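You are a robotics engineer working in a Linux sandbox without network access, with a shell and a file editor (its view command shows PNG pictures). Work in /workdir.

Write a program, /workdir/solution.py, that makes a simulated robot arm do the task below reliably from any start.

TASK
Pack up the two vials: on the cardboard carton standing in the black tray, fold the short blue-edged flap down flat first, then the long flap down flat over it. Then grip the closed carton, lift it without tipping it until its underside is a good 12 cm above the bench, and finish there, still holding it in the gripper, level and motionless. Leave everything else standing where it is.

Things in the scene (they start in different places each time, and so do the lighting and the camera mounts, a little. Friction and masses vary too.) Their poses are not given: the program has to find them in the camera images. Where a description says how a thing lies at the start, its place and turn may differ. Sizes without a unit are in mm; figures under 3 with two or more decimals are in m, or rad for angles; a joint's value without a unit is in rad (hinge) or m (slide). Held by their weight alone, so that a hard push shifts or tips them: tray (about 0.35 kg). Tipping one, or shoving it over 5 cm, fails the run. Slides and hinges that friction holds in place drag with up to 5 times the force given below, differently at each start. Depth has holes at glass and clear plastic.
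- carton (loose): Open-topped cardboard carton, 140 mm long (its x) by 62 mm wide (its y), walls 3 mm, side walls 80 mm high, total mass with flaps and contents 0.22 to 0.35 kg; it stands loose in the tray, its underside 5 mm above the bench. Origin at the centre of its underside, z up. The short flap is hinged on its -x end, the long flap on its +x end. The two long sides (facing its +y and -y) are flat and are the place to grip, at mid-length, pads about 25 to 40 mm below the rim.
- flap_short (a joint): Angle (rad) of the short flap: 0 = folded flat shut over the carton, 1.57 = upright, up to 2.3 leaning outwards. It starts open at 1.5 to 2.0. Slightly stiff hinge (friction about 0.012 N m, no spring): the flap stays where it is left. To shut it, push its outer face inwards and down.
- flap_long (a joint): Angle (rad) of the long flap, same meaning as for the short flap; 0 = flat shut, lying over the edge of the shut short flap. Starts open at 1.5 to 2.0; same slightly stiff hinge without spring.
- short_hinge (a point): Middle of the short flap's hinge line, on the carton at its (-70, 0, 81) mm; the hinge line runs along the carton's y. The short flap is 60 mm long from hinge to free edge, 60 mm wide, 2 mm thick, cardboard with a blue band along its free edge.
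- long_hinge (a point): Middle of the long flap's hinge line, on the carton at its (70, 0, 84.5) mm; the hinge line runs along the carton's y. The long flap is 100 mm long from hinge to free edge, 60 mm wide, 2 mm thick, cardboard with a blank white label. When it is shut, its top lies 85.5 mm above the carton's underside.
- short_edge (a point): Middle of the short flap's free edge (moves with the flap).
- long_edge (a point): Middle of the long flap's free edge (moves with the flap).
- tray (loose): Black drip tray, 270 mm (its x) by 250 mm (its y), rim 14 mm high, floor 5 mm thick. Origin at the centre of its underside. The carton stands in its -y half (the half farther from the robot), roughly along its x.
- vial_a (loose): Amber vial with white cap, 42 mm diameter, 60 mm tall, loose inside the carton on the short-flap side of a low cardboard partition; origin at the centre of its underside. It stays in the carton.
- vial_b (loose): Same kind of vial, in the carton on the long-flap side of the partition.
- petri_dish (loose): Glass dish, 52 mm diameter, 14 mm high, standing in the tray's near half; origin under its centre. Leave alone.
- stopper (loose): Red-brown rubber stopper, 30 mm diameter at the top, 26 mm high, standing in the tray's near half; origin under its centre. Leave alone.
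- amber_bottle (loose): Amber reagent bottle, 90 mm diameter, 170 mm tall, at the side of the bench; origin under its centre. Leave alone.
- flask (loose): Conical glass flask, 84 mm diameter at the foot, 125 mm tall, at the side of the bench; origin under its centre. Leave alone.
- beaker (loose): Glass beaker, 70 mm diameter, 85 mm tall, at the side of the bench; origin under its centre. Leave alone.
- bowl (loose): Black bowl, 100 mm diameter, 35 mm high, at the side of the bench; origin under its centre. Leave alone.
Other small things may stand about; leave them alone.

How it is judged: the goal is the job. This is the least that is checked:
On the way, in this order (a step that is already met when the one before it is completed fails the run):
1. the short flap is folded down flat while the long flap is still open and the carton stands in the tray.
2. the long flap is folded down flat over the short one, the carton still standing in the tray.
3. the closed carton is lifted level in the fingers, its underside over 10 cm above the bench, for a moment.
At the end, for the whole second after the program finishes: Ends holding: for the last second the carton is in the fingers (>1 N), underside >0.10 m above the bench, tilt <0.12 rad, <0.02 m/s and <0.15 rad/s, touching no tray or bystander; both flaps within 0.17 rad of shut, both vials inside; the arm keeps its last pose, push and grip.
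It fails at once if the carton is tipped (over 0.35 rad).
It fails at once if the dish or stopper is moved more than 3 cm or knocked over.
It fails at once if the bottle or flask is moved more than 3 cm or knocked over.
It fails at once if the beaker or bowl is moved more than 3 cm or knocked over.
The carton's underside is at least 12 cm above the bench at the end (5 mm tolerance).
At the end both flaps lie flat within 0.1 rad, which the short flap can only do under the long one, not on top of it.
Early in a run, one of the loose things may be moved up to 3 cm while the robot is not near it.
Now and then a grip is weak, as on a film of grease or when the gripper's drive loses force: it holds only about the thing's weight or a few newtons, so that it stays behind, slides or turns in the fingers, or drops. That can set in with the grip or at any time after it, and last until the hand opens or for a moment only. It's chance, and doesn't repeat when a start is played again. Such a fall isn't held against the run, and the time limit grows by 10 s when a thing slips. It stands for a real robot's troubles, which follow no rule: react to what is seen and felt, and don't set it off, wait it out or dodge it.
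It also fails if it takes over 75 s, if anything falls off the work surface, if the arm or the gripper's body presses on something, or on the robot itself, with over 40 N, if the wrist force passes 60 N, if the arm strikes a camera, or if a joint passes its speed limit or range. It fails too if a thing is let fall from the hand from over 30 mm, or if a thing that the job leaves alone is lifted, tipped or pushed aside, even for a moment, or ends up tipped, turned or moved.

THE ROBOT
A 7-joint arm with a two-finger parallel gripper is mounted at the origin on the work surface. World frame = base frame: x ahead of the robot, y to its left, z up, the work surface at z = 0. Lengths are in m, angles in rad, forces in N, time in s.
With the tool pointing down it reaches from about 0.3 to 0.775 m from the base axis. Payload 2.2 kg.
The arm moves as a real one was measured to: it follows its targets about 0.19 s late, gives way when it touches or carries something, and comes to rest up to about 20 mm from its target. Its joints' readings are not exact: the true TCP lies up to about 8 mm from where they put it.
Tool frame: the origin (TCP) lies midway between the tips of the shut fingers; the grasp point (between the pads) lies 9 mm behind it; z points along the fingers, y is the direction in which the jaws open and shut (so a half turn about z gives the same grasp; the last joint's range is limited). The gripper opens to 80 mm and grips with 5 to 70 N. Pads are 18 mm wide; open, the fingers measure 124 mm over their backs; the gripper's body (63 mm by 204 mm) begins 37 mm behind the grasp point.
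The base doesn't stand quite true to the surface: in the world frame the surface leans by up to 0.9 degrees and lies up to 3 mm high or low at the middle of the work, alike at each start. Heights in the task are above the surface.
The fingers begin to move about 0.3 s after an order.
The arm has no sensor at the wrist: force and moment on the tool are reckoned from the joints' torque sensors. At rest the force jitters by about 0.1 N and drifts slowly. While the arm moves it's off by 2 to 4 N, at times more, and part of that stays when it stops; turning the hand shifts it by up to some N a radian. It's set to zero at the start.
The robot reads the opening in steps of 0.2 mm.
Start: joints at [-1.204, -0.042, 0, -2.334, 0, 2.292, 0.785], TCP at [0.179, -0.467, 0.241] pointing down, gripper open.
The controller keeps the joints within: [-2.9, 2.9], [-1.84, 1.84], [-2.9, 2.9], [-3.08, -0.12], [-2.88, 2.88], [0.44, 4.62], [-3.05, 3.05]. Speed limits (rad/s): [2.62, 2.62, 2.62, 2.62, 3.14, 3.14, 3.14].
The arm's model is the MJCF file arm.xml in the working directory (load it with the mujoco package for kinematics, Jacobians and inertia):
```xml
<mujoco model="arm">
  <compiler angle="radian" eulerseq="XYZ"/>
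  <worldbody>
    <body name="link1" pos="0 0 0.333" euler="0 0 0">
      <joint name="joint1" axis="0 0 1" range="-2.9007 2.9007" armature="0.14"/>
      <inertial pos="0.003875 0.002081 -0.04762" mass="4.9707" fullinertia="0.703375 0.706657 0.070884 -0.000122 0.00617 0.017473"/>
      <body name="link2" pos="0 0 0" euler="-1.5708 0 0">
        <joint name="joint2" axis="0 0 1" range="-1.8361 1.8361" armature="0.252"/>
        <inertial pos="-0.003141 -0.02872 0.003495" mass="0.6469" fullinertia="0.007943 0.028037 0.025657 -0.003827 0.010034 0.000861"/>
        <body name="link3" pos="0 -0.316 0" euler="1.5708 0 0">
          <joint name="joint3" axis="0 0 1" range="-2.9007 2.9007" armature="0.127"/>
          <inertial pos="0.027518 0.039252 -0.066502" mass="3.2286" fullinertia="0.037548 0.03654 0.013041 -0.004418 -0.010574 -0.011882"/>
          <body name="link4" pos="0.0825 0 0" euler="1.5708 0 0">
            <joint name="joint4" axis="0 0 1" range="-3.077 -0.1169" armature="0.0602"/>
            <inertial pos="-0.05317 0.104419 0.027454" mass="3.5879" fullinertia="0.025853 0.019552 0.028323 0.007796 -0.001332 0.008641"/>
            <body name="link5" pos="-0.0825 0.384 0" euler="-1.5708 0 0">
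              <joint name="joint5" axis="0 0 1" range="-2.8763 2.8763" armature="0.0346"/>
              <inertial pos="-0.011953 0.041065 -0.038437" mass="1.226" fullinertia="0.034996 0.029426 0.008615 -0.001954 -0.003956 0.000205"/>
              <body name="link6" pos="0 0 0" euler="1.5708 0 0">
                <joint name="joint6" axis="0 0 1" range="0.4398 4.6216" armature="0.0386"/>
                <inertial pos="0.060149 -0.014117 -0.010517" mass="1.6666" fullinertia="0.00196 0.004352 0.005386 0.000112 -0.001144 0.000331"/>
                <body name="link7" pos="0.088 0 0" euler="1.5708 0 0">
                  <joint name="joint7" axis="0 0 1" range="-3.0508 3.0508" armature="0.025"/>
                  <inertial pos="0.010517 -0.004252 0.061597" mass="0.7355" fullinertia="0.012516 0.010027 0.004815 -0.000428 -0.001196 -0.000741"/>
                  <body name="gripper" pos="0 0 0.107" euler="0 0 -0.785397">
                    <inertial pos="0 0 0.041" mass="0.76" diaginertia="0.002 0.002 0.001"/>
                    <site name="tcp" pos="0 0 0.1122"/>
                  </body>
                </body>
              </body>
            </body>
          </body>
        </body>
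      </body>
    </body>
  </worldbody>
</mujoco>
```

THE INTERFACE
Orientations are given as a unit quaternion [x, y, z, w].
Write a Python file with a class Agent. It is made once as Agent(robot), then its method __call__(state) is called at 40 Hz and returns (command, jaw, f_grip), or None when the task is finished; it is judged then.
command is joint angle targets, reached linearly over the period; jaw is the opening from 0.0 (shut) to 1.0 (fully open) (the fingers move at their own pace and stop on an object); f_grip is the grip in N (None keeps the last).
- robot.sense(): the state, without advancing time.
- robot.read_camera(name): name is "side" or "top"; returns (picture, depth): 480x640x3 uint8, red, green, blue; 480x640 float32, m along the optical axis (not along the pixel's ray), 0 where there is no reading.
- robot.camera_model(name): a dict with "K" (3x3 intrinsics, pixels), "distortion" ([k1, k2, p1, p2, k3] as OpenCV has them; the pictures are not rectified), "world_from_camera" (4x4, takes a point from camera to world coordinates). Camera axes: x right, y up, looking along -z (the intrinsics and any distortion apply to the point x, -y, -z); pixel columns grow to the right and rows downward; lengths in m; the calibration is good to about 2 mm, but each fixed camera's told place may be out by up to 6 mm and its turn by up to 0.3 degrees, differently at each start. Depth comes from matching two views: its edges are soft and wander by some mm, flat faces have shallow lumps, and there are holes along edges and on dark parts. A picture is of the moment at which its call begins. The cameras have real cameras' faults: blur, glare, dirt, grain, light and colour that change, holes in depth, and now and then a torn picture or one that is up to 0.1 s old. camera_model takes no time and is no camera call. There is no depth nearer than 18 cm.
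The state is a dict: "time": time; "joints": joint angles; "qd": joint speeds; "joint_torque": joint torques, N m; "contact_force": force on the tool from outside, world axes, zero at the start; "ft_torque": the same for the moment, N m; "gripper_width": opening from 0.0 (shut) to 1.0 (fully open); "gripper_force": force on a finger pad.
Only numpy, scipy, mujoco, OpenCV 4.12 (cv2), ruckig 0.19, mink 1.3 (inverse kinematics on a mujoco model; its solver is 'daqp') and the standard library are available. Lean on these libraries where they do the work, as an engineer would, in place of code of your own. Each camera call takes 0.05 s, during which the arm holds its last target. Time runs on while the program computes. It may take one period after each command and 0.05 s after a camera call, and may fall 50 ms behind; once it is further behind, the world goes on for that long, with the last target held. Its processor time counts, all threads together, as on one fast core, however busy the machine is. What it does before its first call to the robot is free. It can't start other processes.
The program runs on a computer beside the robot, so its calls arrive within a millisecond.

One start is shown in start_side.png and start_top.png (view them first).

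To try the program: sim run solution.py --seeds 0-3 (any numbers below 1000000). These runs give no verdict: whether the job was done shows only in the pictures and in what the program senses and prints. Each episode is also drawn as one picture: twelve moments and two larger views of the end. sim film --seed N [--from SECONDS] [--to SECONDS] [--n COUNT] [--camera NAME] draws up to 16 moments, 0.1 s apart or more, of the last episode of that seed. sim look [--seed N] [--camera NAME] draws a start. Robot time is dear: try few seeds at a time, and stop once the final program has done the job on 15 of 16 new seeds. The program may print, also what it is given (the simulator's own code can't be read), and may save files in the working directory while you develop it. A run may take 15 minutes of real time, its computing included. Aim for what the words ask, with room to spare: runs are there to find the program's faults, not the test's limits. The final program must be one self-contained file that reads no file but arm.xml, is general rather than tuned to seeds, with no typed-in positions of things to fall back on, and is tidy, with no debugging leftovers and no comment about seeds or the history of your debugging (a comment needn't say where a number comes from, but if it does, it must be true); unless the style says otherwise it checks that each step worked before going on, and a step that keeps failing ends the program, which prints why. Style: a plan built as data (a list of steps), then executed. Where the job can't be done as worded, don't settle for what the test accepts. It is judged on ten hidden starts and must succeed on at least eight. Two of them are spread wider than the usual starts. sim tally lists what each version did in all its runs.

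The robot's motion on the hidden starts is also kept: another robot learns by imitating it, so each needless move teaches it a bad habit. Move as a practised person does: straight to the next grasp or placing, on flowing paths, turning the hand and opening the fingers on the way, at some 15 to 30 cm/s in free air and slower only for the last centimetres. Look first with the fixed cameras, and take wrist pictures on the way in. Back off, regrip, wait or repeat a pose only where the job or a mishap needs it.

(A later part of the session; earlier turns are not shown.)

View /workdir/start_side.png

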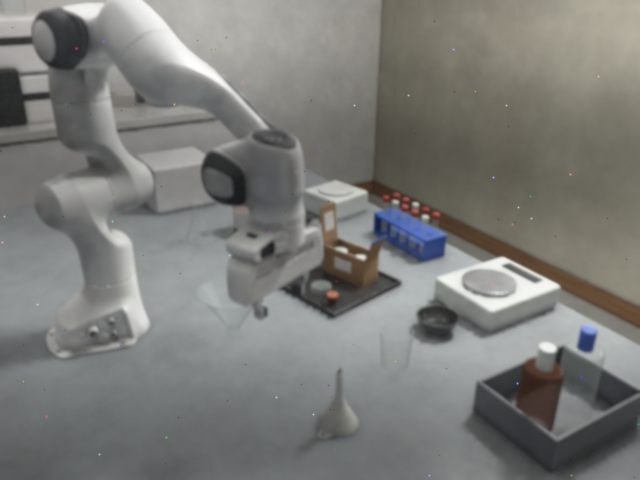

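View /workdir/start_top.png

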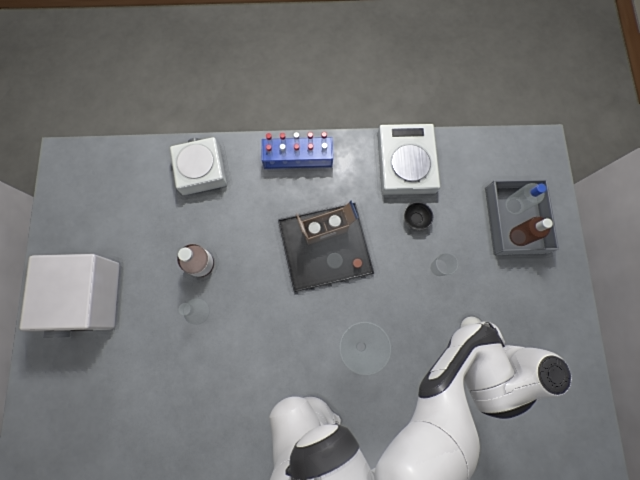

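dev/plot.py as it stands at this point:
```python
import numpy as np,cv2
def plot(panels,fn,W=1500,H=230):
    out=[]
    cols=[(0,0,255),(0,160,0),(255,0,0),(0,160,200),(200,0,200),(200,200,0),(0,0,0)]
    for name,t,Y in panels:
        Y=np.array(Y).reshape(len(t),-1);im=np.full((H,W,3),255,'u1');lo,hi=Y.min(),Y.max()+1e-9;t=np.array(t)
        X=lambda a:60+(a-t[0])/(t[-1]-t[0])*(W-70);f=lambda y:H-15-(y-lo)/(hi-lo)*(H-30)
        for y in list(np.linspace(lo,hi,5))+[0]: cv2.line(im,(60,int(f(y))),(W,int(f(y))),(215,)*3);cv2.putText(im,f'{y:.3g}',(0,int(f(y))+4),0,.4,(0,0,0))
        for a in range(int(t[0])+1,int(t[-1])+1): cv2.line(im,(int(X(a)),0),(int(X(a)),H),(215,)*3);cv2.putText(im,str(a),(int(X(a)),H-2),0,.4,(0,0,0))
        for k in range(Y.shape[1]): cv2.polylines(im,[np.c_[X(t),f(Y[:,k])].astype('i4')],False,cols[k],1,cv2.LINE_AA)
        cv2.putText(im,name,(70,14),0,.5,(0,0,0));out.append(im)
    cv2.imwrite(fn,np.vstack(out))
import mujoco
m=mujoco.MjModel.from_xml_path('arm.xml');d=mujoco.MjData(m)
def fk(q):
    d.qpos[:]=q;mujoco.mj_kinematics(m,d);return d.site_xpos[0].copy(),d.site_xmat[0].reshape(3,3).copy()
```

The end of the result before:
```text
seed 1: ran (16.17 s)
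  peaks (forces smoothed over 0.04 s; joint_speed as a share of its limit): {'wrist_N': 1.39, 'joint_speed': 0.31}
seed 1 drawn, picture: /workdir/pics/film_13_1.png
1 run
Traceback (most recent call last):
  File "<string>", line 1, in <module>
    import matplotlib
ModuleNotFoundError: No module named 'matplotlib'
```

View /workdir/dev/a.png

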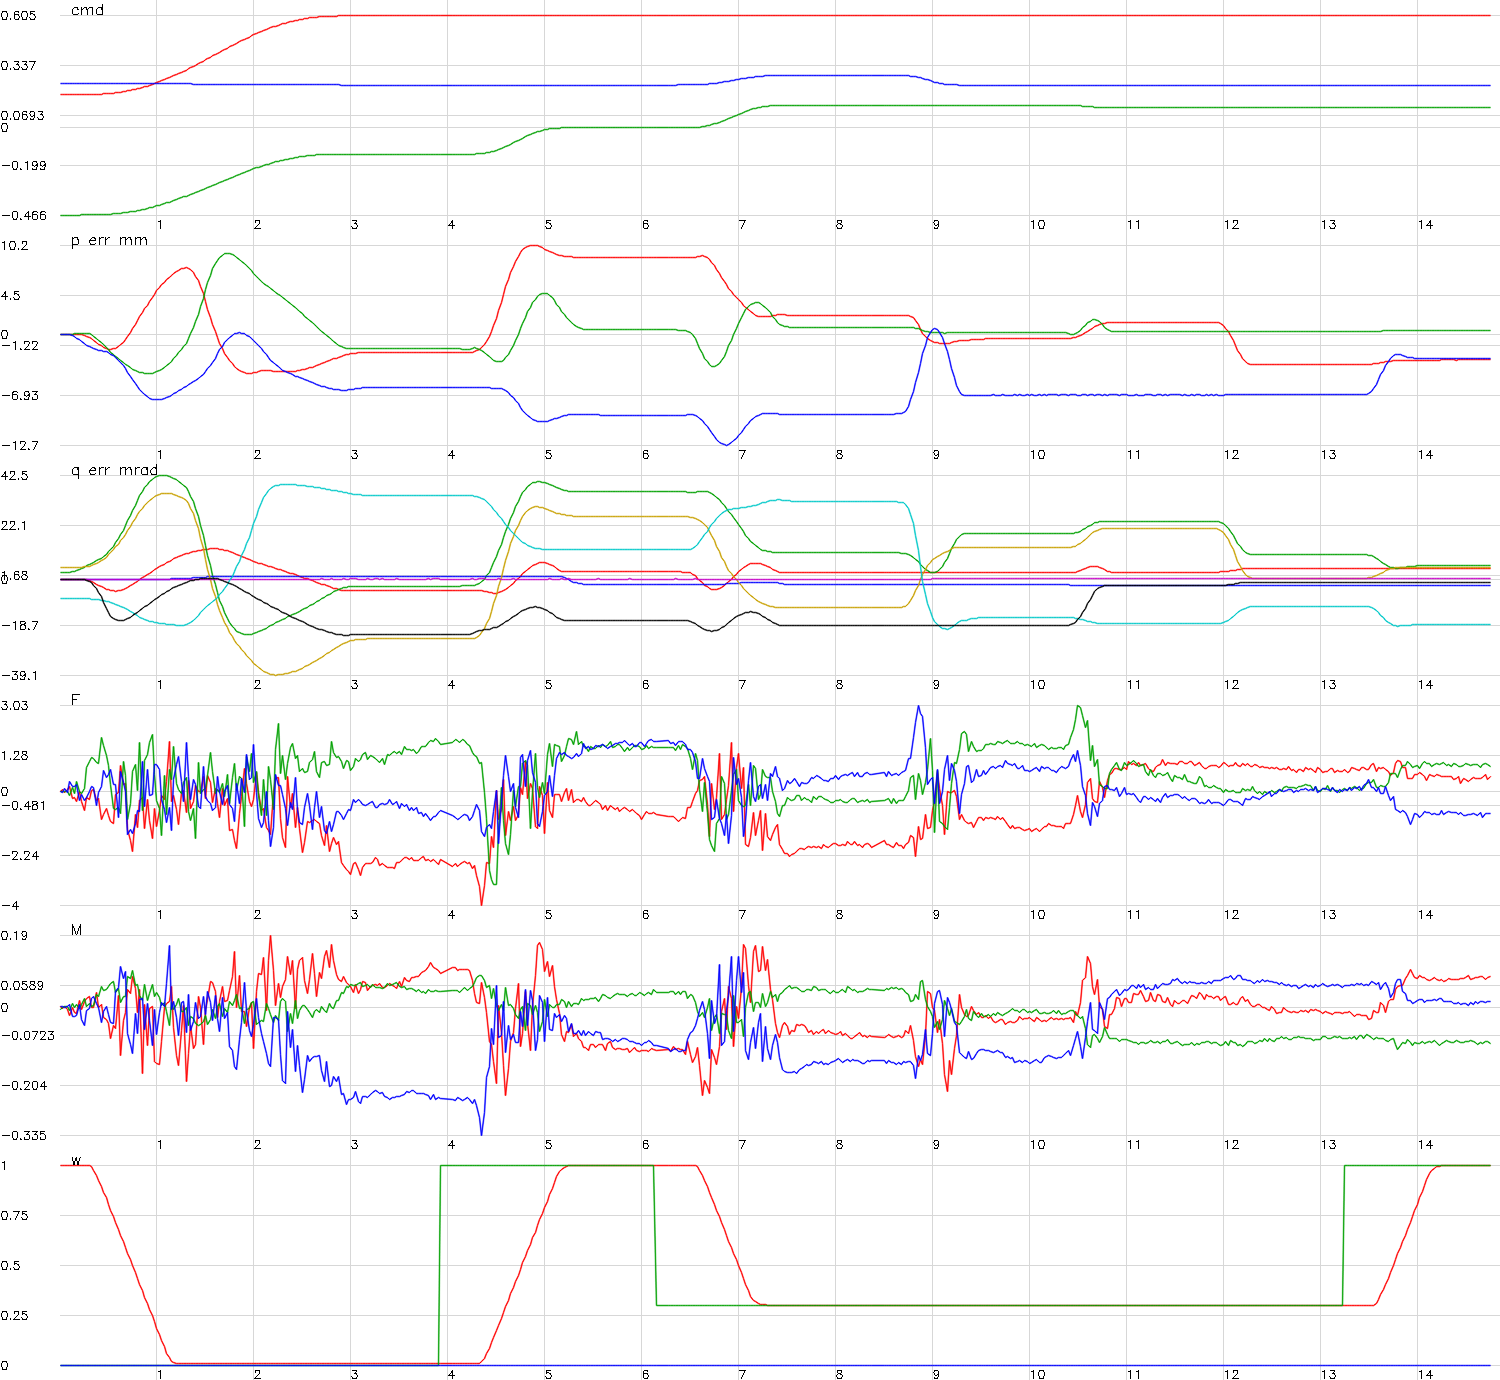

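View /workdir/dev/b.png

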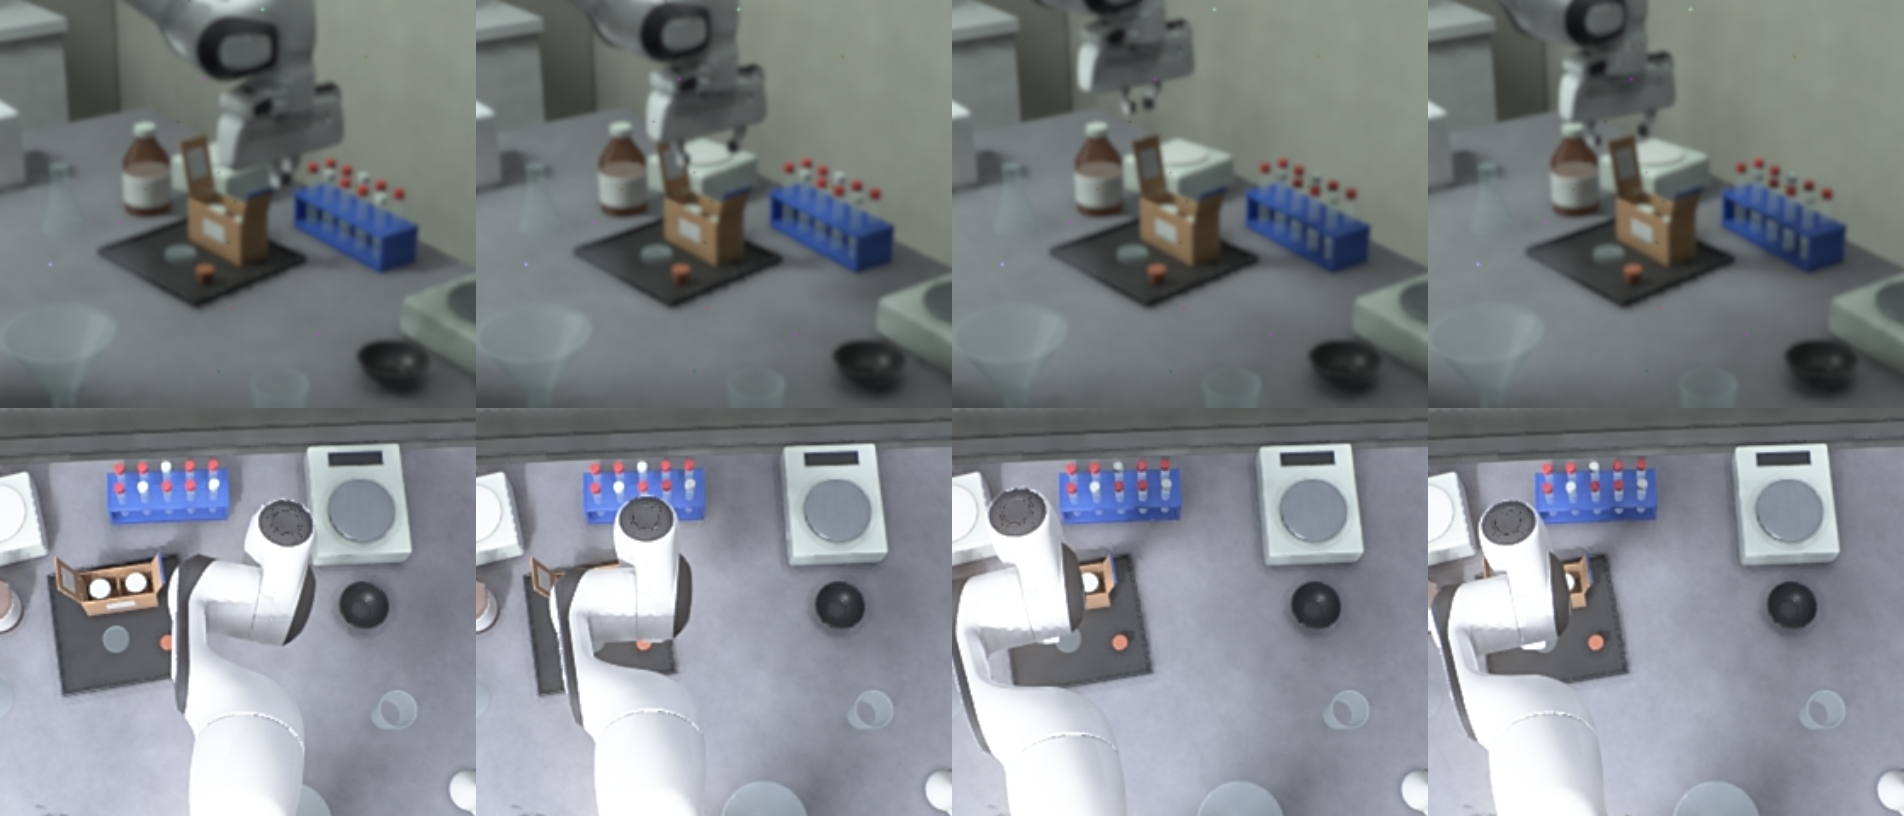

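```bash
cd /workdir; cat > dev/t3.py <<'E'
import sys;sys.path.insert(0,'dev')
from plot import *;import pickle
np.set_printoptions(precision=3,suppress=True,linewidth=170)
L,P=pickle.load(open('data/sysid.pkl','rb'))
t=np.array([l[0]['time'] for l in L]);q=np.array([l[0]['joints'] for l in L]);c=np.array([l[1] for l in L]);qd=np.array([l[0]['qd'] for l in L])
v=np.gradient(q,t,axis=0);a=np.gradient(v,t,axis=0)
for j in(0,1,3,5,6):
  for dl in(0,.025,.05,.075,.1,.125,.15,.19):
    e=np.interp(t-dl,t+.025,c[:,j])-q[:,j];k=abs(v[:,j])>.02
    A=np.c_[v[:,j],np.sign(v[:,j]),a[:,j],np.ones(len(t))][k]
    x=np.linalg.lstsq(A,e[k],rcond=None)[0];print(j,dl,x,round(np.std(A@x-e[k])*1e3,2))
for t0 in(8.45,10.2,11.75):
  i=np.searchsorted(t,t0);print(np.c_[t[i:i+26],(c[i:i+26]-c[i])[:,[0,1,3,5,6]]*1e3,(q[i:i+26]-q[i])[:,[0,1,3,5,6]]*1e3].round(2))
E
python dev/t3.py
```

```text
0 0 [0.157 0.005 0.018 0.002] 3.51
0 0.025 [0.135 0.005 0.014 0.001] 2.4
0 0.05 [0.113 0.005 0.011 0.001] 1.6
0 0.075 [0.09  0.005 0.009 0.   ] 1.21
0 0.1 [ 0.067  0.005  0.007 -0.   ] 1.22
0 0.125 [ 0.044  0.005  0.005 -0.   ] 1.45
0 0.15 [ 0.02   0.005  0.004 -0.001] 1.73
0 0.19 [-0.018  0.004  0.004 -0.001] 2.17
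1 0 [ 0.233  0.01   0.026 -0.014] 10.83
1 0.025 [ 0.214  0.01   0.022 -0.014] 10.09
1 0.05 [ 0.195  0.01   0.018 -0.015] 9.48
1 0.075 [ 0.176  0.01   0.015 -0.016] 8.96
1 0.1 [ 0.155  0.01   0.011 -0.016] 8.53
1 0.125 [ 0.134  0.01   0.008 -0.017] 8.16
1 0.15 [ 0.113  0.01   0.005 -0.017] 7.84
1 0.19 [ 0.077  0.009  0.002 -0.018] 7.38
3 0 [ 0.238  0.017  0.013 -0.005] 9.03
3 0.025 [ 0.217  0.016  0.009 -0.005] 8.63
3 0.05 [ 0.195  0.016  0.005 -0.006] 8.39
3 0.075 [ 0.173  0.015  0.001 -0.006] 8.3
3 0.1 [ 0.15   0.015 -0.003 -0.006] 8.32
3 0.125 [ 0.127  0.014 -0.006 -0.006] 8.45
3 0.15 [ 0.103  0.013 -0.009 -0.006] 8.65
3 0.19 [ 0.065  0.012 -0.012 -0.006] 9.07
5 0 [ 0.15   0.026  0.012 -0.011] 4.17
5 0.025 [ 0.138  0.026  0.01  -0.01 ] 3.94
5 0.05 [ 0.123  0.025  0.007 -0.01 ] 3.91
5 0.075 [ 0.105  0.025  0.005 -0.009] 4.0
5 0.1 [ 0.085  0.025  0.002 -0.009] 4.14
5 0.125 [ 0.062  0.025 -0.    -0.009] 4.29
5 0.15 [ 0.036  0.025 -0.002 -0.009] 4.44
5 0.19 [-0.008  0.025 -0.005 -0.009] 4.72
6 0 [0.162 0.012 0.015 0.012] 3.58
6 0.025 [0.139 0.012 0.012 0.012] 2.66
6 0.05 [0.115 0.011 0.009 0.011] 2.09
6 0.075 [0.091 0.011 0.006 0.011] 1.83
6 0.1 [0.067 0.011 0.004 0.011] 1.78
6 0.125 [0.042 0.011 0.003 0.011] 1.86
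6 0.15 [0.018 0.011 0.002 0.011] 1.98
6 0.19 [-0.021  0.011  0.001  0.011] 2.29
[[  8.5    0.     0.     0.     0.     0.     0.     0.     0.     0.     0.  ]
 [  8.52   0.     0.54  -0.72   1.25   0.    -0.    -0.01   0.01  -0.01   0.  ]
 [  8.55   0.     1.49  -1.98   3.47   0.    -0.    -0.01   0.     0.    -0.  ]
 [  8.57   0.     2.93  -3.86   6.79   0.     0.    -0.01   0.     0.    -0.  ]
 [  8.6    0.     4.88  -6.35  11.23   0.     0.    -0.    -0.    -0.01  -0.  ]
 [  8.62   0.     7.36  -9.42  16.78   0.    -0.    -0.01   0.    -0.    -0.  ]
 [  8.65   0.    10.34 -12.99  23.33   0.    -0.    -0.    -0.    -0.    -0.  ]
 [  8.68   0.    13.78 -16.96  30.73   0.    -0.    -0.01   0.    -0.    -0.  ]
 [  8.7    0.    17.61 -21.19  38.81   0.    -0.     0.01   0.     0.    -0.  ]
 [  8.72   0.    21.77 -25.57  47.33   0.    -0.     0.12   0.    -0.    -0.  ]
 [  8.75   0.    26.13 -29.95  56.07   0.    -0.     0.42  -0.    -0.     0.  ]
 [  8.78   0.    30.59 -34.2   64.79   0.01   0.     1.02  -0.08  -0.     0.  ]
 [  8.8    0.    35.02 -38.22  73.24   0.01  -0.01   1.96  -0.38  -0.    -0.  ]
 [  8.82   0.01  39.28 -41.92  81.2    0.01   0.     3.26  -1.     0.    -0.  ]
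 [  8.85   0.01  43.24 -45.21  88.45   0.01  -0.     4.99  -1.99   0.     0.  ]
 [  8.88   0.01  46.8  -48.04  94.84   0.01   0.     7.14  -3.35   0.23   0.  ]
 [  8.9    0.01  49.84 -50.38 100.23   0.01  -0.     9.75  -5.23   1.77  -0.01]
 [  8.93   0.01  52.31 -52.23 104.53   0.01   0.    12.79  -7.61   5.     0.  ]
 [  8.95   0.01  54.16 -53.58 107.73   0.01  -0.    16.28 -10.42   9.64  -0.  ]
 [  8.98   0.01  55.4  -54.47 109.87   0.01  -0.01  20.16 -13.5   15.3    0.  ]
 [  9.     0.01  56.11 -54.97 111.08   0.01   0.    24.38 -16.66  21.56  -0.  ]
 [  9.02   0.01  56.39 -55.17 111.56   0.01  -0.    28.86 -19.77  28.05  -0.  ]
 [  9.05   0.01  56.43 -55.21 111.64   0.01  -0.    33.48 -22.66  34.44  -0.  ]
 [  9.07   0.01  56.43 -55.21 111.64   0.01  -0.    38.14 -25.23  40.43   0.  ]
 [  9.1    0.01  56.43 -55.21 111.64   0.01  -0.    42.69 -27.35  45.84  -0.  ]
 [  9.12   0.01  56.43 -55.21 111.64   0.01  -0.01  47.03 -28.98  50.48  -0.  ]]
[[ 10.2    0.     0.     0.     0.     0.     0.     0.     0.     0.     0.  ]
 [ 10.22  -0.22  -0.08  -0.11   0.04  -0.22  -0.     0.    -0.     0.     0.  ]
 [ 10.25  -0.75  -0.25  -0.37   0.12  -0.75  -0.     0.     0.     0.01   0.01]
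 [ 10.28  -1.62  -0.55  -0.81   0.26  -1.62  -0.     0.     0.     0.     0.  ]
 [ 10.3   -2.85  -0.97  -1.42   0.45  -2.85  -0.     0.    -0.     0.01   0.01]
 [ 10.32  -4.38  -1.48  -2.17   0.69  -4.38  -0.    -0.    -0.    -0.     0.01]
 [ 10.35  -6.13  -2.06  -3.02   0.96  -6.13   0.    -0.    -0.     0.     0.  ]
 [ 10.38  -7.99  -2.67  -3.92   1.25  -7.99  -0.01   0.     0.     0.     0.  ]
 [ 10.4   -9.85  -3.28  -4.81   1.53  -9.86  -0.05   0.    -0.     0.     0.  ]
 [ 10.42 -11.61  -3.84  -5.64   1.8  -11.61  -0.2    0.    -0.    -0.     0.  ]
 [ 10.45 -13.14  -4.33  -6.36   2.02 -13.14  -0.5    0.    -0.     0.     0.01]
 [ 10.48 -14.37  -4.72  -6.93   2.21 -14.37  -1.02   0.    -0.     0.     0.  ]
 [ 10.5  -15.25  -5.    -7.34   2.33 -15.25  -1.76   0.01  -0.01   0.     0.  ]
 [ 10.52 -15.78  -5.17  -7.58   2.41 -15.78  -2.73   0.    -0.    -0.     0.  ]
 [ 10.55 -16.    -5.24  -7.68   2.44 -16.01  -3.92   0.    -0.     0.     0.  ]
 [ 10.58 -16.04  -5.25  -7.7    2.45 -16.04  -5.27   0.     0.    -0.     0.  ]
 [ 10.6  -16.04  -5.25  -7.7    2.45 -16.04  -6.74   0.    -0.     0.     0.01]
 [ 10.62 -16.04  -5.25  -7.7    2.45 -16.04  -8.26  -0.    -0.     0.     0.01]
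 [ 10.65 -16.04  -5.25  -7.7    2.45 -16.04  -9.75   0.     0.     0.     0.01]
 [ 10.68 -16.04  -5.25  -7.7    2.45 -16.04 -11.16   0.    -0.     0.     0.01]
 [ 10.7  -16.04  -5.25  -7.7    2.45 -16.04 -12.42  -0.    -0.01   0.     0.  ]
 [ 10.72 -16.04  -5.25  -7.7    2.45 -16.04 -13.51  -0.    -0.     0.     0.  ]
 [ 10.75 -16.04  -5.25  -7.7    2.45 -16.04 -14.39   0.01  -0.     0.     0.  ]
 [ 10.78 -16.04  -5.25  -7.7    2.45 -16.04 -15.06   0.     0.     0.01   0.  ]
 [ 10.8  -16.04  -5.25  -7.7    2.45 -16.04 -15.53   0.    -0.     0.     0.  ]
 [ 10.82 -16.04  -5.25  -7.7    2.45 -16.04 -15.81   0.    -0.     0.     0.  ]]
[[11.75  0.    0.    0.    0.    0.    0.    0.    0.    0.    0.  ]
 [11.78 -0.05  0.45  0.66 -0.21 -0.05 -0.    0.   -0.    0.    0.  ]
 [11.8  -0.13  1.2   1.76 -0.56 -0.13  0.    0.   -0.    0.    0.  ]
 [11.82 -0.24  2.25  3.3  -1.05 -0.24  0.   -0.   -0.    0.   -0.  ]
 [11.85 -0.38  3.56  5.22 -1.66 -0.38 -0.01  0.   -0.01  0.    0.  ]
 [11.88 -0.54  5.06  7.42 -2.36 -0.54 -0.   -0.    0.    0.    0.  ]
 [11.9  -0.71  6.65  9.76 -3.11 -0.71 -0.    0.   -0.    0.   -0.  ]
 [11.92 -0.88  8.25 12.11 -3.86 -0.88 -0.   -0.    0.    0.    0.01]
 [11.95 -1.04  9.75 14.31 -4.57 -1.04  0.    0.   -0.   -0.    0.  ]
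 [11.98 -1.18 11.06 16.25 -5.19 -1.18  0.    0.01 -0.    0.    0.01]
 [12.   -1.29 12.11 17.8  -5.69 -1.29 -0.    0.   -0.    0.   -0.  ]
 [12.02 -1.37 12.87 18.91 -6.04 -1.37  0.   -0.   -0.    0.01 -0.  ]
 [12.05 -1.42 13.32 19.58 -6.26 -1.42 -0.    0.   -0.    0.04  0.  ]
 [12.08 -1.44 13.51 19.86 -6.35 -1.44  0.   -0.   -0.01  0.09  0.01]
 [12.1  -1.44 13.54 19.91 -6.36 -1.44  0.    0.   -0.    0.16  0.  ]
 [12.12 -1.44 13.54 19.91 -6.36 -1.44  0.   -0.   -0.    0.22  0.01]
 [12.15 -1.44 13.54 19.91 -6.36 -1.44  0.    0.   -0.    0.29  0.  ]
 [12.18 -1.44 13.54 19.91 -6.36 -1.44 -0.   -0.    0.    0.35  0.  ]
 [12.2  -1.44 13.54 19.91 -6.36 -1.44  0.   -0.    0.    0.39  0.  ]
 [12.22 -1.44 13.54 19.91 -6.36 -1.44 -0.    0.   -0.    0.43  0.  ]
 [12.25 -1.44 13.54 19.91 -6.36 -1.44  0.   -0.    0.    0.45  0.  ]
 [12.28 -1.44 13.54 19.91 -6.36 -1.44  0.    0.    0.    0.47 -0.  ]
 [12.3  -1.44 13.54 19.91 -6.36 -1.44  0.    0.   -0.    0.48  0.  ]
 [12.32 -1.44 13.54 19.91 -6.36 -1.44  0.    0.    0.    0.5   0.  ]
 [12.35 -1.44 13.54 19.91 -6.36 -1.44 -0.    0.    0.    0.5  -0.  ]
 [12.38 -1.44 13.54 19.91 -6.36 -1.44 -0.    0.   -0.01  0.5   0.  ]]
```

```bash
cd /workdir; cat > dev/surr.py <<'E'
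import numpy as np,mujoco,pickle
from scipy.optimize import least_squares
class Arm:
    def __init__(s,x,q0):
        s.m=m=mujoco.MjModel.from_xml_path('arm.xml');m.opt.timestep=.005;m.opt.gravity[:]=0;m.opt.integrator=3
        s.d=mujoco.MjData(m);s.d.qpos[:]=q0
        e=np.exp(x[:25]);s.Kq=e[:7];m.dof_damping[:]=e[7:14];m.dof_frictionloss[:]=e[14:21];s.Kx=np.repeat(e[21:23],3);s.Dx=np.repeat(e[23:25],3)
        m.dof_solimp[:,:2]=.999;m.dof_solref[:,0]=.01
        s.delay=x[25];s.tf=x[26];s.b=x[27:34];s.J=np.zeros((6,7));s.u=np.array(q0);s.F=lambda p:np.zeros(3);s.f=np.zeros(3)
        mujoco.mj_forward(m,s.d)
    def step(s,u):
        d=s.d;s.u+=(u-s.u)*(1-np.exp(-.005/s.tf));mujoco.mj_jacSite(s.m,d,s.J[:3],s.J[3:],0);J=s.J
        e=s.u-d.qpos;s.f=s.F(d.site_xpos[0]);d.qfrc_applied[:]=s.Kq*e+J.T@(s.Kx*(J@e)-s.Dx*(J@d.qvel))+s.b+J[:3].T@s.f;mujoco.mj_step(s.m,d)
if __name__=='__main__':
    L,P=pickle.load(open('data/sysid.pkl','rb'))
    t=np.array([l[0]['time'] for l in L]);q=np.array([l[0]['joints'] for l in L]);c=np.array([l[1] for l in L])
    x0=np.r_[np.log([40,30,50,25,35,25,10,4,6,5,5,3,2,1,.5,.9,.6,.9,.6,.6,.2,400,15,37,2]),.06,.03,np.zeros(7)]
    T=np.arange(0,t[-1]+.01,.005)
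    def f(x):
        a=Arm(x,q[0]);U=np.array([np.interp(T-a.delay,t+.025,c[:,i]) for i in range(7)]).T;Q=[]
        for u in U: Q.append(a.d.qpos.copy());a.step(u)
        Q=np.array(Q);return np.r_[((np.array([np.interp(t,T,Q[:,i]) for i in range(7)]).T-q)*1e3).ravel(),(x-x0)*4]
    r=least_squares(f,x0,diff_step=None,max_nfev=25,x_scale=np.r_[np.ones(25),.03,.03,np.ones(7)],bounds=(np.r_[[-9]*25,0,.002,[-9]*7],9))
    np.set_printoptions(precision=3,suppress=True);print(np.exp(r.x[:25]),r.x[25:],r.fun[:-34].reshape(-1,7).std(0));np.save('dev/surr.npy',r.x)
E
time OMP_NUM_THREADS=1 python dev/surr.py
```

```text
[104.707  59.955  58.199  44.028  35.02   34.432  10.288  10.955  10.501
  10.157   7.706   3.      1.542   0.858   0.873   1.454   0.99    1.265
   0.6     1.067   0.263 261.685  16.036  15.447   1.708] [ 0.061  0.017 -0.045  2.019 -0.683 -0.539 -0.255  0.038 -0.264] [0.564 1.115 0.578 1.342 0.034 0.679 0.168]

real	0m35.399s
user	0m35.229s
sys	0m0.120s
```

```bash
cd /workdir; cat > dev/motion.py <<'E'
import mink
import mujoco
import numpy as np
from scipy.interpolate import PchipInterpolator
from collections import deque
import ruckig

PERIOD = 0.025


def rot_z(yaw):
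    c, s = np.cos(yaw), np.sin(yaw)
    return np.array([[c, -s, 0.0], [s, c, 0.0], [0.0, 0.0, 1.0]])


class Path:
    """A smooth rest-to-rest motion through rows of (x, y, z, yaw, speed limit)."""

    ACCELERATION = 0.7
    METRIC = np.array([1.0, 1.0, 1.0, 0.1])

    def __init__(self, rows):
        rows = np.array(rows, float)
        gaps = np.linalg.norm(np.diff(rows[:, :4], axis=0) * self.METRIC, axis=1)
        knots = np.r_[0.0, np.cumsum(np.maximum(gaps, 1e-4))]
        self.curve = PchipInterpolator(knots, rows[:, :4])
        grid = np.linspace(0.0, knots[-1], 300)
        chords = np.diff(self.curve(grid), axis=0) * self.METRIC
        ds = np.linalg.norm(chords, axis=1) + 1e-9
        bend = np.linalg.norm(np.diff(chords / ds[:, None], axis=0), axis=1) / ds[1:]
        squared = np.minimum(np.interp(grid, knots, rows[:, 4]) ** 2, np.r_[0, self.ACCELERATION / (bend + 1e-9), 0])
        ramp = 2 * self.ACCELERATION * np.r_[0.0, np.cumsum(ds)]
        squared = np.minimum(np.minimum.accumulate(squared - ramp) + ramp,
                             np.minimum.accumulate((squared + ramp)[::-1])[::-1] - ramp)
        speed = np.sqrt(np.maximum(squared, 0.0))
        times = np.r_[0.0, np.cumsum(2 * ds / (speed[1:] + speed[:-1]))]
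        self.progress = PchipInterpolator(times, grid)
        self.duration = times[-1]

    def __call__(self, t):
        return self.curve(self.progress(min(t, self.duration)))


class Arm:
    """Turns tool poses (x, y, z, yaw; pointing down) into joint targets that make up for lag and friction."""

    DELAY = 0.11
    LAG = np.array([0.07, 0.10, 0.10, 0.11, 0.06, 0.05, 0.07])
    FRICTION = np.array([0.004, 0.012, 0.0, 0.016, 0.0, 0.022, 0.011])
    GAIN, INTEGRAL_GAIN, MAX_CORRECTION = 0.7, 3.0, 0.08
    MAX_SPEED = 1.9

    def __init__(self, state):
        self.model = mujoco.MjModel.from_xml_path("arm.xml")
        self.limits = self.model.jnt_range + (0.03, -0.03)
        self.measured, self.solution = mink.Configuration(self.model), mink.Configuration(self.model)
        self.reach = mink.FrameTask("tcp", "site", position_cost=1.0, orientation_cost=0.2, lm_damping=0.05)
        self.posture = mink.PostureTask(self.model, cost=[1e-3, 1e-3, 2e-2, 1e-3, 1e-3, 1e-3, 1e-3])
        self.bounds = [mink.ConfigurationLimit(self.model, min_distance_from_limits=0.1),
                       mink.VelocityLimit(self.model, {f"joint{i + 1}": self.MAX_SPEED for i in range(7)})]
        joints = np.array(state["joints"])
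        self.posture.set_target(joints)
        self.solution.update(joints)
        self.history = deque([(state["time"], joints)], maxlen=16)
        self.integral, self.velocity, self.slip = np.zeros(7), np.zeros(7), np.zeros(7)
        self.target = joints

    def tool(self, joints):
        """Position and rotation matrix of the tool at these joint angles."""
        self.measured.update(np.array(joints))
        pose = self.measured.get_transform_frame_to_world("tcp", "site")
        return pose.translation(), pose.rotation().as_matrix()

    def command(self, state, pose, dt):
        rotation = mink.SO3.from_matrix(rot_z(pose[3]) * (1, -1, -1))
        self.reach.set_target(mink.SE3.from_rotation_and_translation(rotation, pose[:3]))
        velocity = mink.solve_ik(self.solution, [self.reach, self.posture], dt, "daqp", 1e-5, limits=self.bounds)
        self.solution.integrate_inplace(velocity, dt)
        self.history.append((state["time"], self.solution.q))
        times, past = zip(*self.history)
        expected = np.array([np.interp(state["time"] - self.DELAY, times, q) for q in np.transpose(past)])
        error = expected - state["joints"]
        self.velocity += 0.6 * (velocity - self.velocity)
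        self.slip = np.clip(self.slip + velocity * dt / 0.002, -1, 1)
        self.integral = np.clip(self.integral + self.INTEGRAL_GAIN * PERIOD * error,
                                -self.MAX_CORRECTION, self.MAX_CORRECTION)
        correction = np.clip(self.GAIN * error + self.integral, -self.MAX_CORRECTION, self.MAX_CORRECTION)
        self.target = np.clip(self.solution.q + self.LAG * self.velocity + self.FRICTION * self.slip + correction,
                              *self.limits.T)
        return self.target
E
cat > dev/t4.py <<'E'
import sys;sys.path.insert(0,'dev')
import motion as M,surr,numpy as np
from plot import *
X=np.load('dev/surr.npy');q0=np.array([-1.204,-.042,0,-2.334,0,2.292,.785])
def paths(x,y,yw):
    W=lambda rows:[(*(M.rot_z(yw)@[a,0,b]+[x,y,0]),yw-np.pi,v) for a,b,v in rows]
    arc=lambda s,h,r,r1:[(s*(.079-rr*np.cos(a)),h+rr*np.sin(a),.1) for a,rr in zip((1.57,1.2,.85,.5,.25),np.linspace(r,r1,5))]
    return [M.Path([(.179,-.467,.241,-1.204,.3)]+W([(-.2,.22,.3),(-.125,.135,.15)]+arc(-1,.086,.046,.037)+[(-.04,.086,.04)])),
     M.Path(W([(-.04,.086,.2),(.0,.19,.25),(.07,.215,.25),(.125,.205,.2),(.14,.175,.15)]+arc(1,.09,.082,.07)+[(.008,.09,.04)])),
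     M.Path(W([(.008,.09,.1),(0,.105,.1)])),M.Path(W([(0,.105,.1),(0,.105,.1)])),M.Path(W([(0,.105,.1),(0,.05,.08)])),M.Path(W([(0,.05,.15),(0,.185,.15)]))]
def run(case,x=X,show=False):
    a=surr.Arm(x,q0);st=dict(time=0,joints=q0.copy());A=M.Arm(st);T=[-1,0];U=[q0,q0];t=0;L=[]
    for p in paths(*case):
        for k in range(int((p.duration+.25)*40)):
            st=dict(time=t,joints=a.d.qpos.copy());r=p((k+1)*.025);u=A.command(st,r,.025);T.append(t+.025);U.append(u);L.append((t,r[:3],fk(st['joints'])[0],u-A.solution.q,fk(st['joints'])[1][:2,2]))
            for i in range(5): a.step(np.array([np.interp(t-a.delay,T[-8:],z) for z in np.array(U[-8:]).T]));t+=.005
    t,r,p,u,til=[np.array(z) for z in zip(*L)];e=p-np.array([np.interp(t-A.DELAY,t,z) for z in r.T]).T
    if show: plot([('p',t,p),('e',t,e*1e3),('u',t,u),('tilt',t,til),('v',t,np.linalg.norm(np.gradient(p,t,axis=0),axis=1))],'dev/a.png')
    return np.sqrt((e[t>2.2]**2).mean(0))*1e3,abs(e[t>2.2]).max(0)*1e3
if __name__=='__main__':
  np.set_printoptions(precision=2,suppress=True)
  x2=X.copy();x2[14:21]+=.35;x3=X.copy();x3[14:21]-=.5;x3[25]+=.025
  for g,ki,fr in [(0,0,0),(0,3,1),(.7,3,0),(.7,3,1),(.7,3,.7),(1.2,3,1),(1.2,5,1),(1.2,5,.7),(1.8,5,.7)]:
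    M.Arm.GAIN=g;M.Arm.INTEGRAL_GAIN=ki;F=M.Arm.FRICTION;M.Arm.FRICTION=F*fr
    print(g,ki,fr,*[np.r_[run((.63,0,1.7),x)] for x in(X,x2,x3)]);M.Arm.FRICTION=F
  M.Arm.GAIN=.9;M.Arm.INTEGRAL_GAIN=3;run((.63,0,1.7),show=True)
E
OMP_NUM_THREADS=1 python dev/t4.py
```

View /workdir/dev/a.png

```text
0 0 0 [ 4.36  3.69  8.73 10.49  9.54 22.55] [ 5.13  4.18  8.75 13.69 10.92 23.56] [ 3.88  4.85  9.73  9.23 13.55 26.18]
0 3 1 [ 6.58  4.19 11.73 15.11 13.1  26.73] [ 6.65  3.78 10.83 14.59 10.92 25.2 ] [ 7.49  5.12 14.31 15.4  17.36 31.61]
0.7 3 0 [ 3.81  4.55  6.95  7.95 12.48 19.75] [ 4.08  4.63  6.92  9.04 12.   18.53] [ 4.16  8.27 10.46  8.68 18.5  29.61]
0.7 3 1 [ 4.34  4.61  9.6  12.54 12.53 27.15] [ 4.34  4.35  8.69 11.95 11.74 21.03] [ 5.4   7.16 14.35 13.98 17.37 43.81]
0.7 3 0.7 [ 3.87  4.57  8.5  10.43 12.29 21.49] [ 3.92  4.42  7.57 10.18 11.97 18.36] [ 4.69  7.34 12.77 12.42 17.23 36.09]
1.2 3 1 [  9.33  73.29  11.82  34.41 123.12  33.06] [  8.6   70.49  10.96  33.05 118.31  27.37] [ 13.82  92.12  24.87  38.25 145.65  46.77]
1.2 5 1 [ 15.54  88.    27.16  46.78 136.36  58.88] [ 12.52  86.49  12.53  36.33 133.81  33.52] [ 22.39 104.36  30.62  55.12 159.23  68.77]
1.2 5 0.7 [ 15.23  88.47  26.71  45.87 136.43  55.91] [ 12.43  86.65  12.43  37.08 133.57  32.82] [ 21.73 104.62  29.99  54.72 158.91  69.21]
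1.8 5 0.7 [ 13.66  88.46  21.62  41.55 133.45  47.7 ] [ 14.73  85.54  22.24  41.49 131.17  49.09] [ 20.48 101.59  31.18  48.93 155.19  67.74]
```

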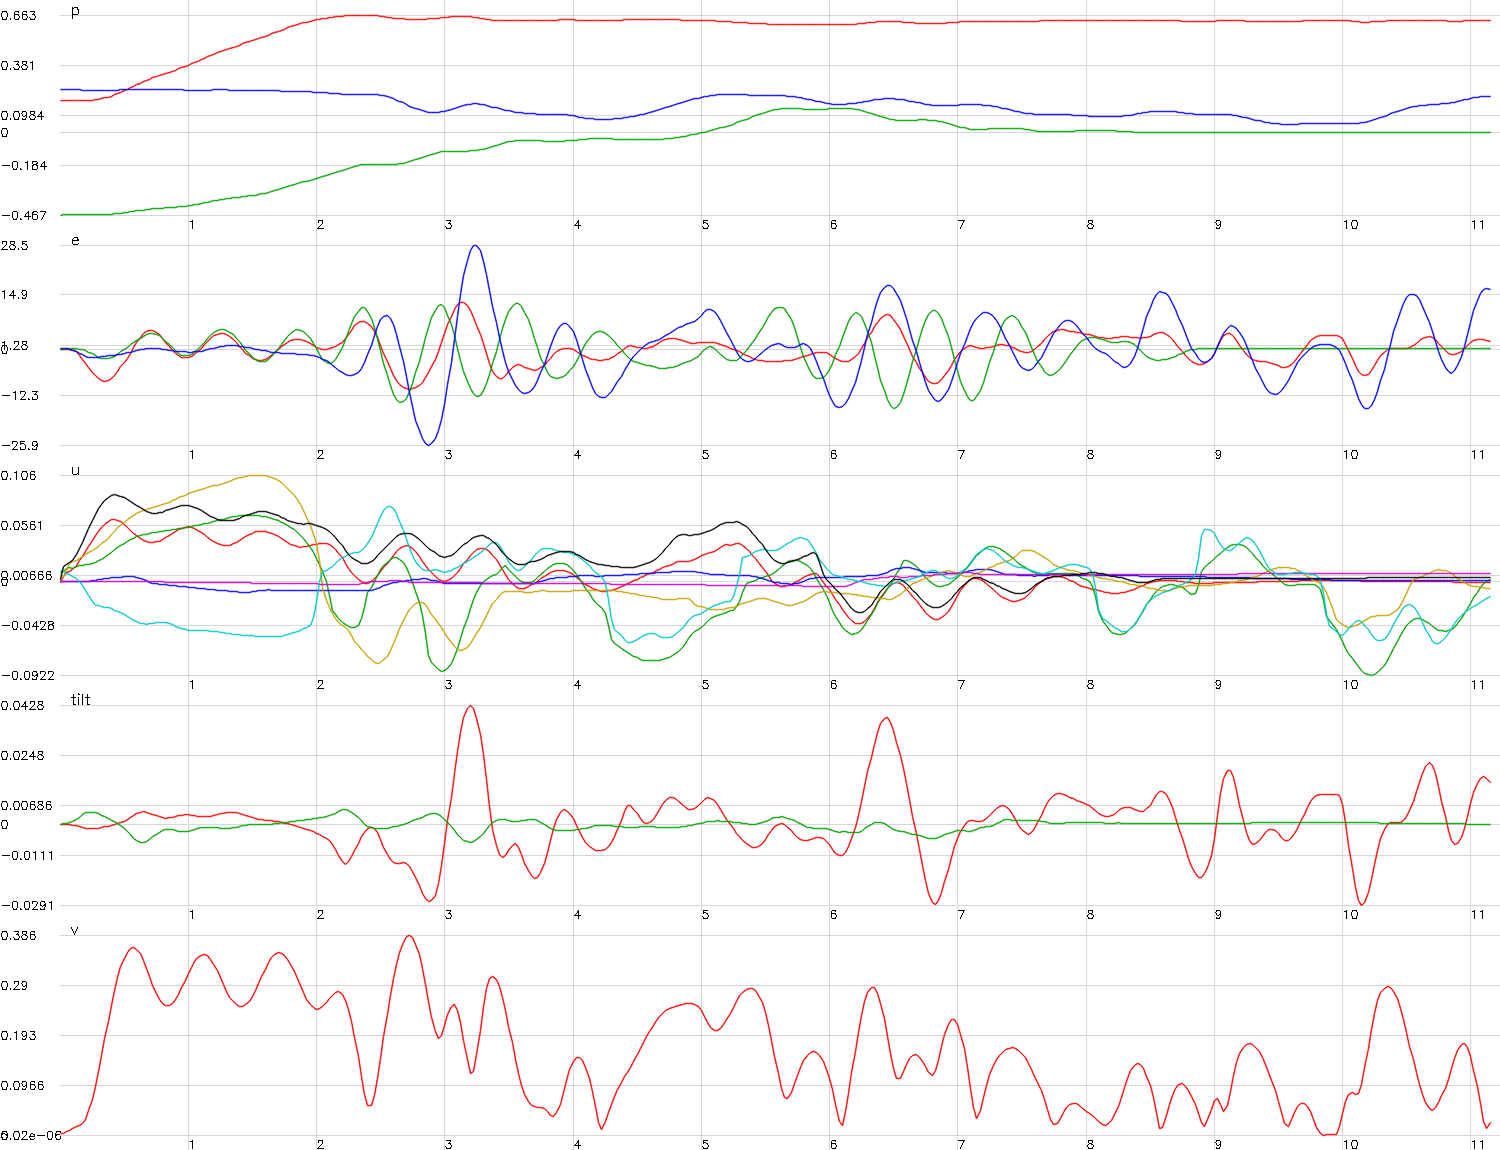

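```bash
cd /workdir; python - <<'E'
s=open('dev/motion.py').read()
s=s[:s.index('class Arm:')]+'''class Arm:
    """Turns tool poses (x, y, z, yaw; pointing down) into joint targets that make up for lag and friction."""

    # Spring, damper and friction model of the arm's controller, fitted to its motion in free air.
    JOINT_STIFFNESS = np.array([105.0, 60.0, 58.0, 44.0, 35.0, 34.0, 10.3])
    JOINT_DAMPING = np.array([11.0, 10.5, 10.2, 7.7, 3.0, 1.5, 0.86])
    TOOL_STIFFNESS = np.repeat([260.0, 16.0], 3)
    TOOL_DAMPING = np.repeat([15.4, 1.7], 3)
    FRICTION = np.array([0.87, 1.45, 0.99, 1.26, 0.6, 1.07, 0.26])
    DELAY_TICKS = 4

    SMOOTHING = np.hanning(9)[1:-1] / np.hanning(9).sum()
    LAG = (DELAY_TICKS + 4) * PERIOD
    GAIN, DAMPING_GAIN, INTEGRAL_GAIN, MAX_CORRECTION = 0.2, 0.0, 2.0, 0.07
    MAX_SPEED = 1.9

    def __init__(self, joints):
        self.model = mujoco.MjModel.from_xml_path("arm.xml")
        self.limits = self.model.jnt_range + (0.03, -0.03)
        self.measured, self.solution = mink.Configuration(self.model), mink.Configuration(self.model)
        self.reach = mink.FrameTask("tcp", "site", position_cost=1.0, orientation_cost=0.2, lm_damping=0.05)
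        self.posture = mink.PostureTask(self.model, cost=[1e-3, 1e-3, 2e-2, 1e-3, 1e-3, 1e-3, 1e-3])
        self.bounds = [mink.ConfigurationLimit(self.model, min_distance_from_limits=0.1),
                       mink.VelocityLimit(self.model, {f"joint{i + 1}": self.MAX_SPEED for i in range(7)})]
        self.posture.set_target(np.array(joints))
        self.integral, self.slip = np.zeros(7), np.zeros(7)
        self.stop_at(joints)

    def stop_at(self, joints):
        """Drop the motion under way and make these joint angles the goal."""
        joints = np.array(joints)
        self.solution.update(joints)
        self.raw = deque([joints] * len(self.SMOOTHING), maxlen=len(self.SMOOTHING))
        self.smooth = deque([joints] * (self.DELAY_TICKS + 2), maxlen=self.DELAY_TICKS + 2)
        self.error = np.zeros(7)

    def tool(self, joints):
        """Position and rotation matrix of the tool at these joint angles."""
        self.measured.update(np.array(joints))
        pose = self.measured.get_transform_frame_to_world("tcp", "site")
        return pose.translation(), pose.rotation().as_matrix()

    def advance(self, pose):
        """Take the next period's tool pose."""
        rotation = mink.SO3.from_matrix(rot_z(pose[3]) * (1, -1, -1))
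        self.reach.set_target(mink.SE3.from_rotation_and_translation(rotation, pose[:3]))
        velocity = mink.solve_ik(self.solution, [self.reach, self.posture], PERIOD, "daqp", 1e-5, limits=self.bounds)
        self.solution.integrate_inplace(velocity, PERIOD)
        self.raw.append(self.solution.q)
        self.smooth.append(self.SMOOTHING @ np.array(self.raw))

    def command(self, joints):
        after, now, before = self.smooth[-1], self.smooth[-2], self.smooth[-3]
        velocity, acceleration = (after - before) / (2 * PERIOD), (after - 2 * now + before) / PERIOD ** 2
        self.slip = np.clip(self.slip + (after - now) / 0.002, -1, 1)
        jacobian = self.solution.get_frame_jacobian("tcp", "site")
        stiffness = np.diag(self.JOINT_STIFFNESS) + jacobian.T * self.TOOL_STIFFNESS @ jacobian
        damping = np.diag(self.JOINT_DAMPING) + jacobian.T * self.TOOL_DAMPING @ jacobian
        torque = self.solution.get_inertia_matrix() @ acceleration + damping @ velocity + self.FRICTION * self.slip
        error = self.smooth[0] - joints
        rate, self.error = (error - self.error) / PERIOD, error
        self.integral = np.clip(self.integral + self.INTEGRAL_GAIN * PERIOD * error,
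                                -self.MAX_CORRECTION, self.MAX_CORRECTION)
        target = now + np.linalg.solve(stiffness, torque) + self.GAIN * error + self.DAMPING_GAIN * rate + self.integral
        return np.clip(target, *self.limits.T)
'''
open('dev/motion.py','w').write(s)
s=open('dev/t4.py').read()
s=s.replace("M.Arm(st)","M.Arm(q0)").replace("u=A.command(st,r,.025)","A.advance(r);u=A.command(st['joints'])").replace("A.DELAY","A.LAG")
s=s[:s.index("  for g,ki")]+'''  for g,kd,ki,fr in [(0,0,0,1),(0,0,1.5,1),(.3,0,1.5,1),(.3,.05,2,1),(.3,.05,2,.75),(.5,.1,3,.75),(.5,.1,3,1),(.8,.14,4,.85),(.3,.1,3,.85)]:
    M.Arm.GAIN=g;M.Arm.INTEGRAL_GAIN=ki;M.Arm.DAMPING_GAIN=kd;F=M.Arm.FRICTION;M.Arm.FRICTION=F*fr
    print(g,kd,ki,fr,*[np.r_[run((.63,0,1.7),x)] for x in(X,x2,x3)]);M.Arm.FRICTION=F
  M.Arm.GAIN=.3;M.Arm.DAMPING_GAIN=.07;M.Arm.INTEGRAL_GAIN=2;run((.63,0,1.7),show=True)
'''
open('dev/t4.py','w').write(s)
E
OMP_NUM_THREADS=1 python dev/t4.py
```

View /workdir/dev/a.png

```text
0 0 0 1 [0.85 0.97 6.83 2.12 2.22 8.78] [ 2.03  1.54  6.51  5.03  3.09 10.98] [ 1.46  2.81  7.65  3.56  7.69 12.04]
0 0 1.5 1 [0.47 0.41 1.02 1.19 1.55 2.66] [1.62 0.7  2.82 4.64 3.04 6.45] [2.23 2.07 3.55 5.89 6.21 7.74]
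0.3 0 1.5 1 [0.46 0.35 1.1  1.21 1.22 2.47] [1.37 0.61 2.29 3.78 2.93 6.17] [1.85 1.7  3.62 5.53 5.24 8.89]
0.3 0.05 2 1 [0.43 0.37 0.88 1.26 1.3  2.35] [1.26 0.55 2.05 3.75 2.93 5.75] [1.74 1.55 3.05 5.42 5.06 7.53]
0.3 0.05 2 0.75 [0.8  0.42 1.36 2.25 2.04 3.98] [1.88 0.73 3.11 5.79 3.81 8.16] [1.1  1.54 2.21 4.74 5.53 5.15]
0.5 0.1 3 0.75 [1.14 0.55 1.27 4.21 2.14 3.95] [1.56 0.67 2.64 5.33 3.99 6.92] [ 98.05  55.28  85.25 248.63 170.37 250.23]
0.5 0.1 3 1 [1.48 0.48 1.32 4.38 1.46 3.42] [1.22 0.58 1.78 4.37 2.97 4.64] [ 91.06  31.02  67.67 255.25 152.87 221.72]
0.8 0.14 4 0.85 [108.62  97.2   82.87 253.03 207.23 201.05] [ 70.7  103.68  85.34 205.6  218.42 212.21] [104.53 174.77 137.67 286.74 644.46 382.08]
0.3 0.1 3 0.85 [0.97 0.54 1.12 3.48 1.89 3.15] [1.46 0.65 2.52 4.67 3.67 6.4 ] [2.21 1.42 2.7  6.23 4.97 6.68]
```

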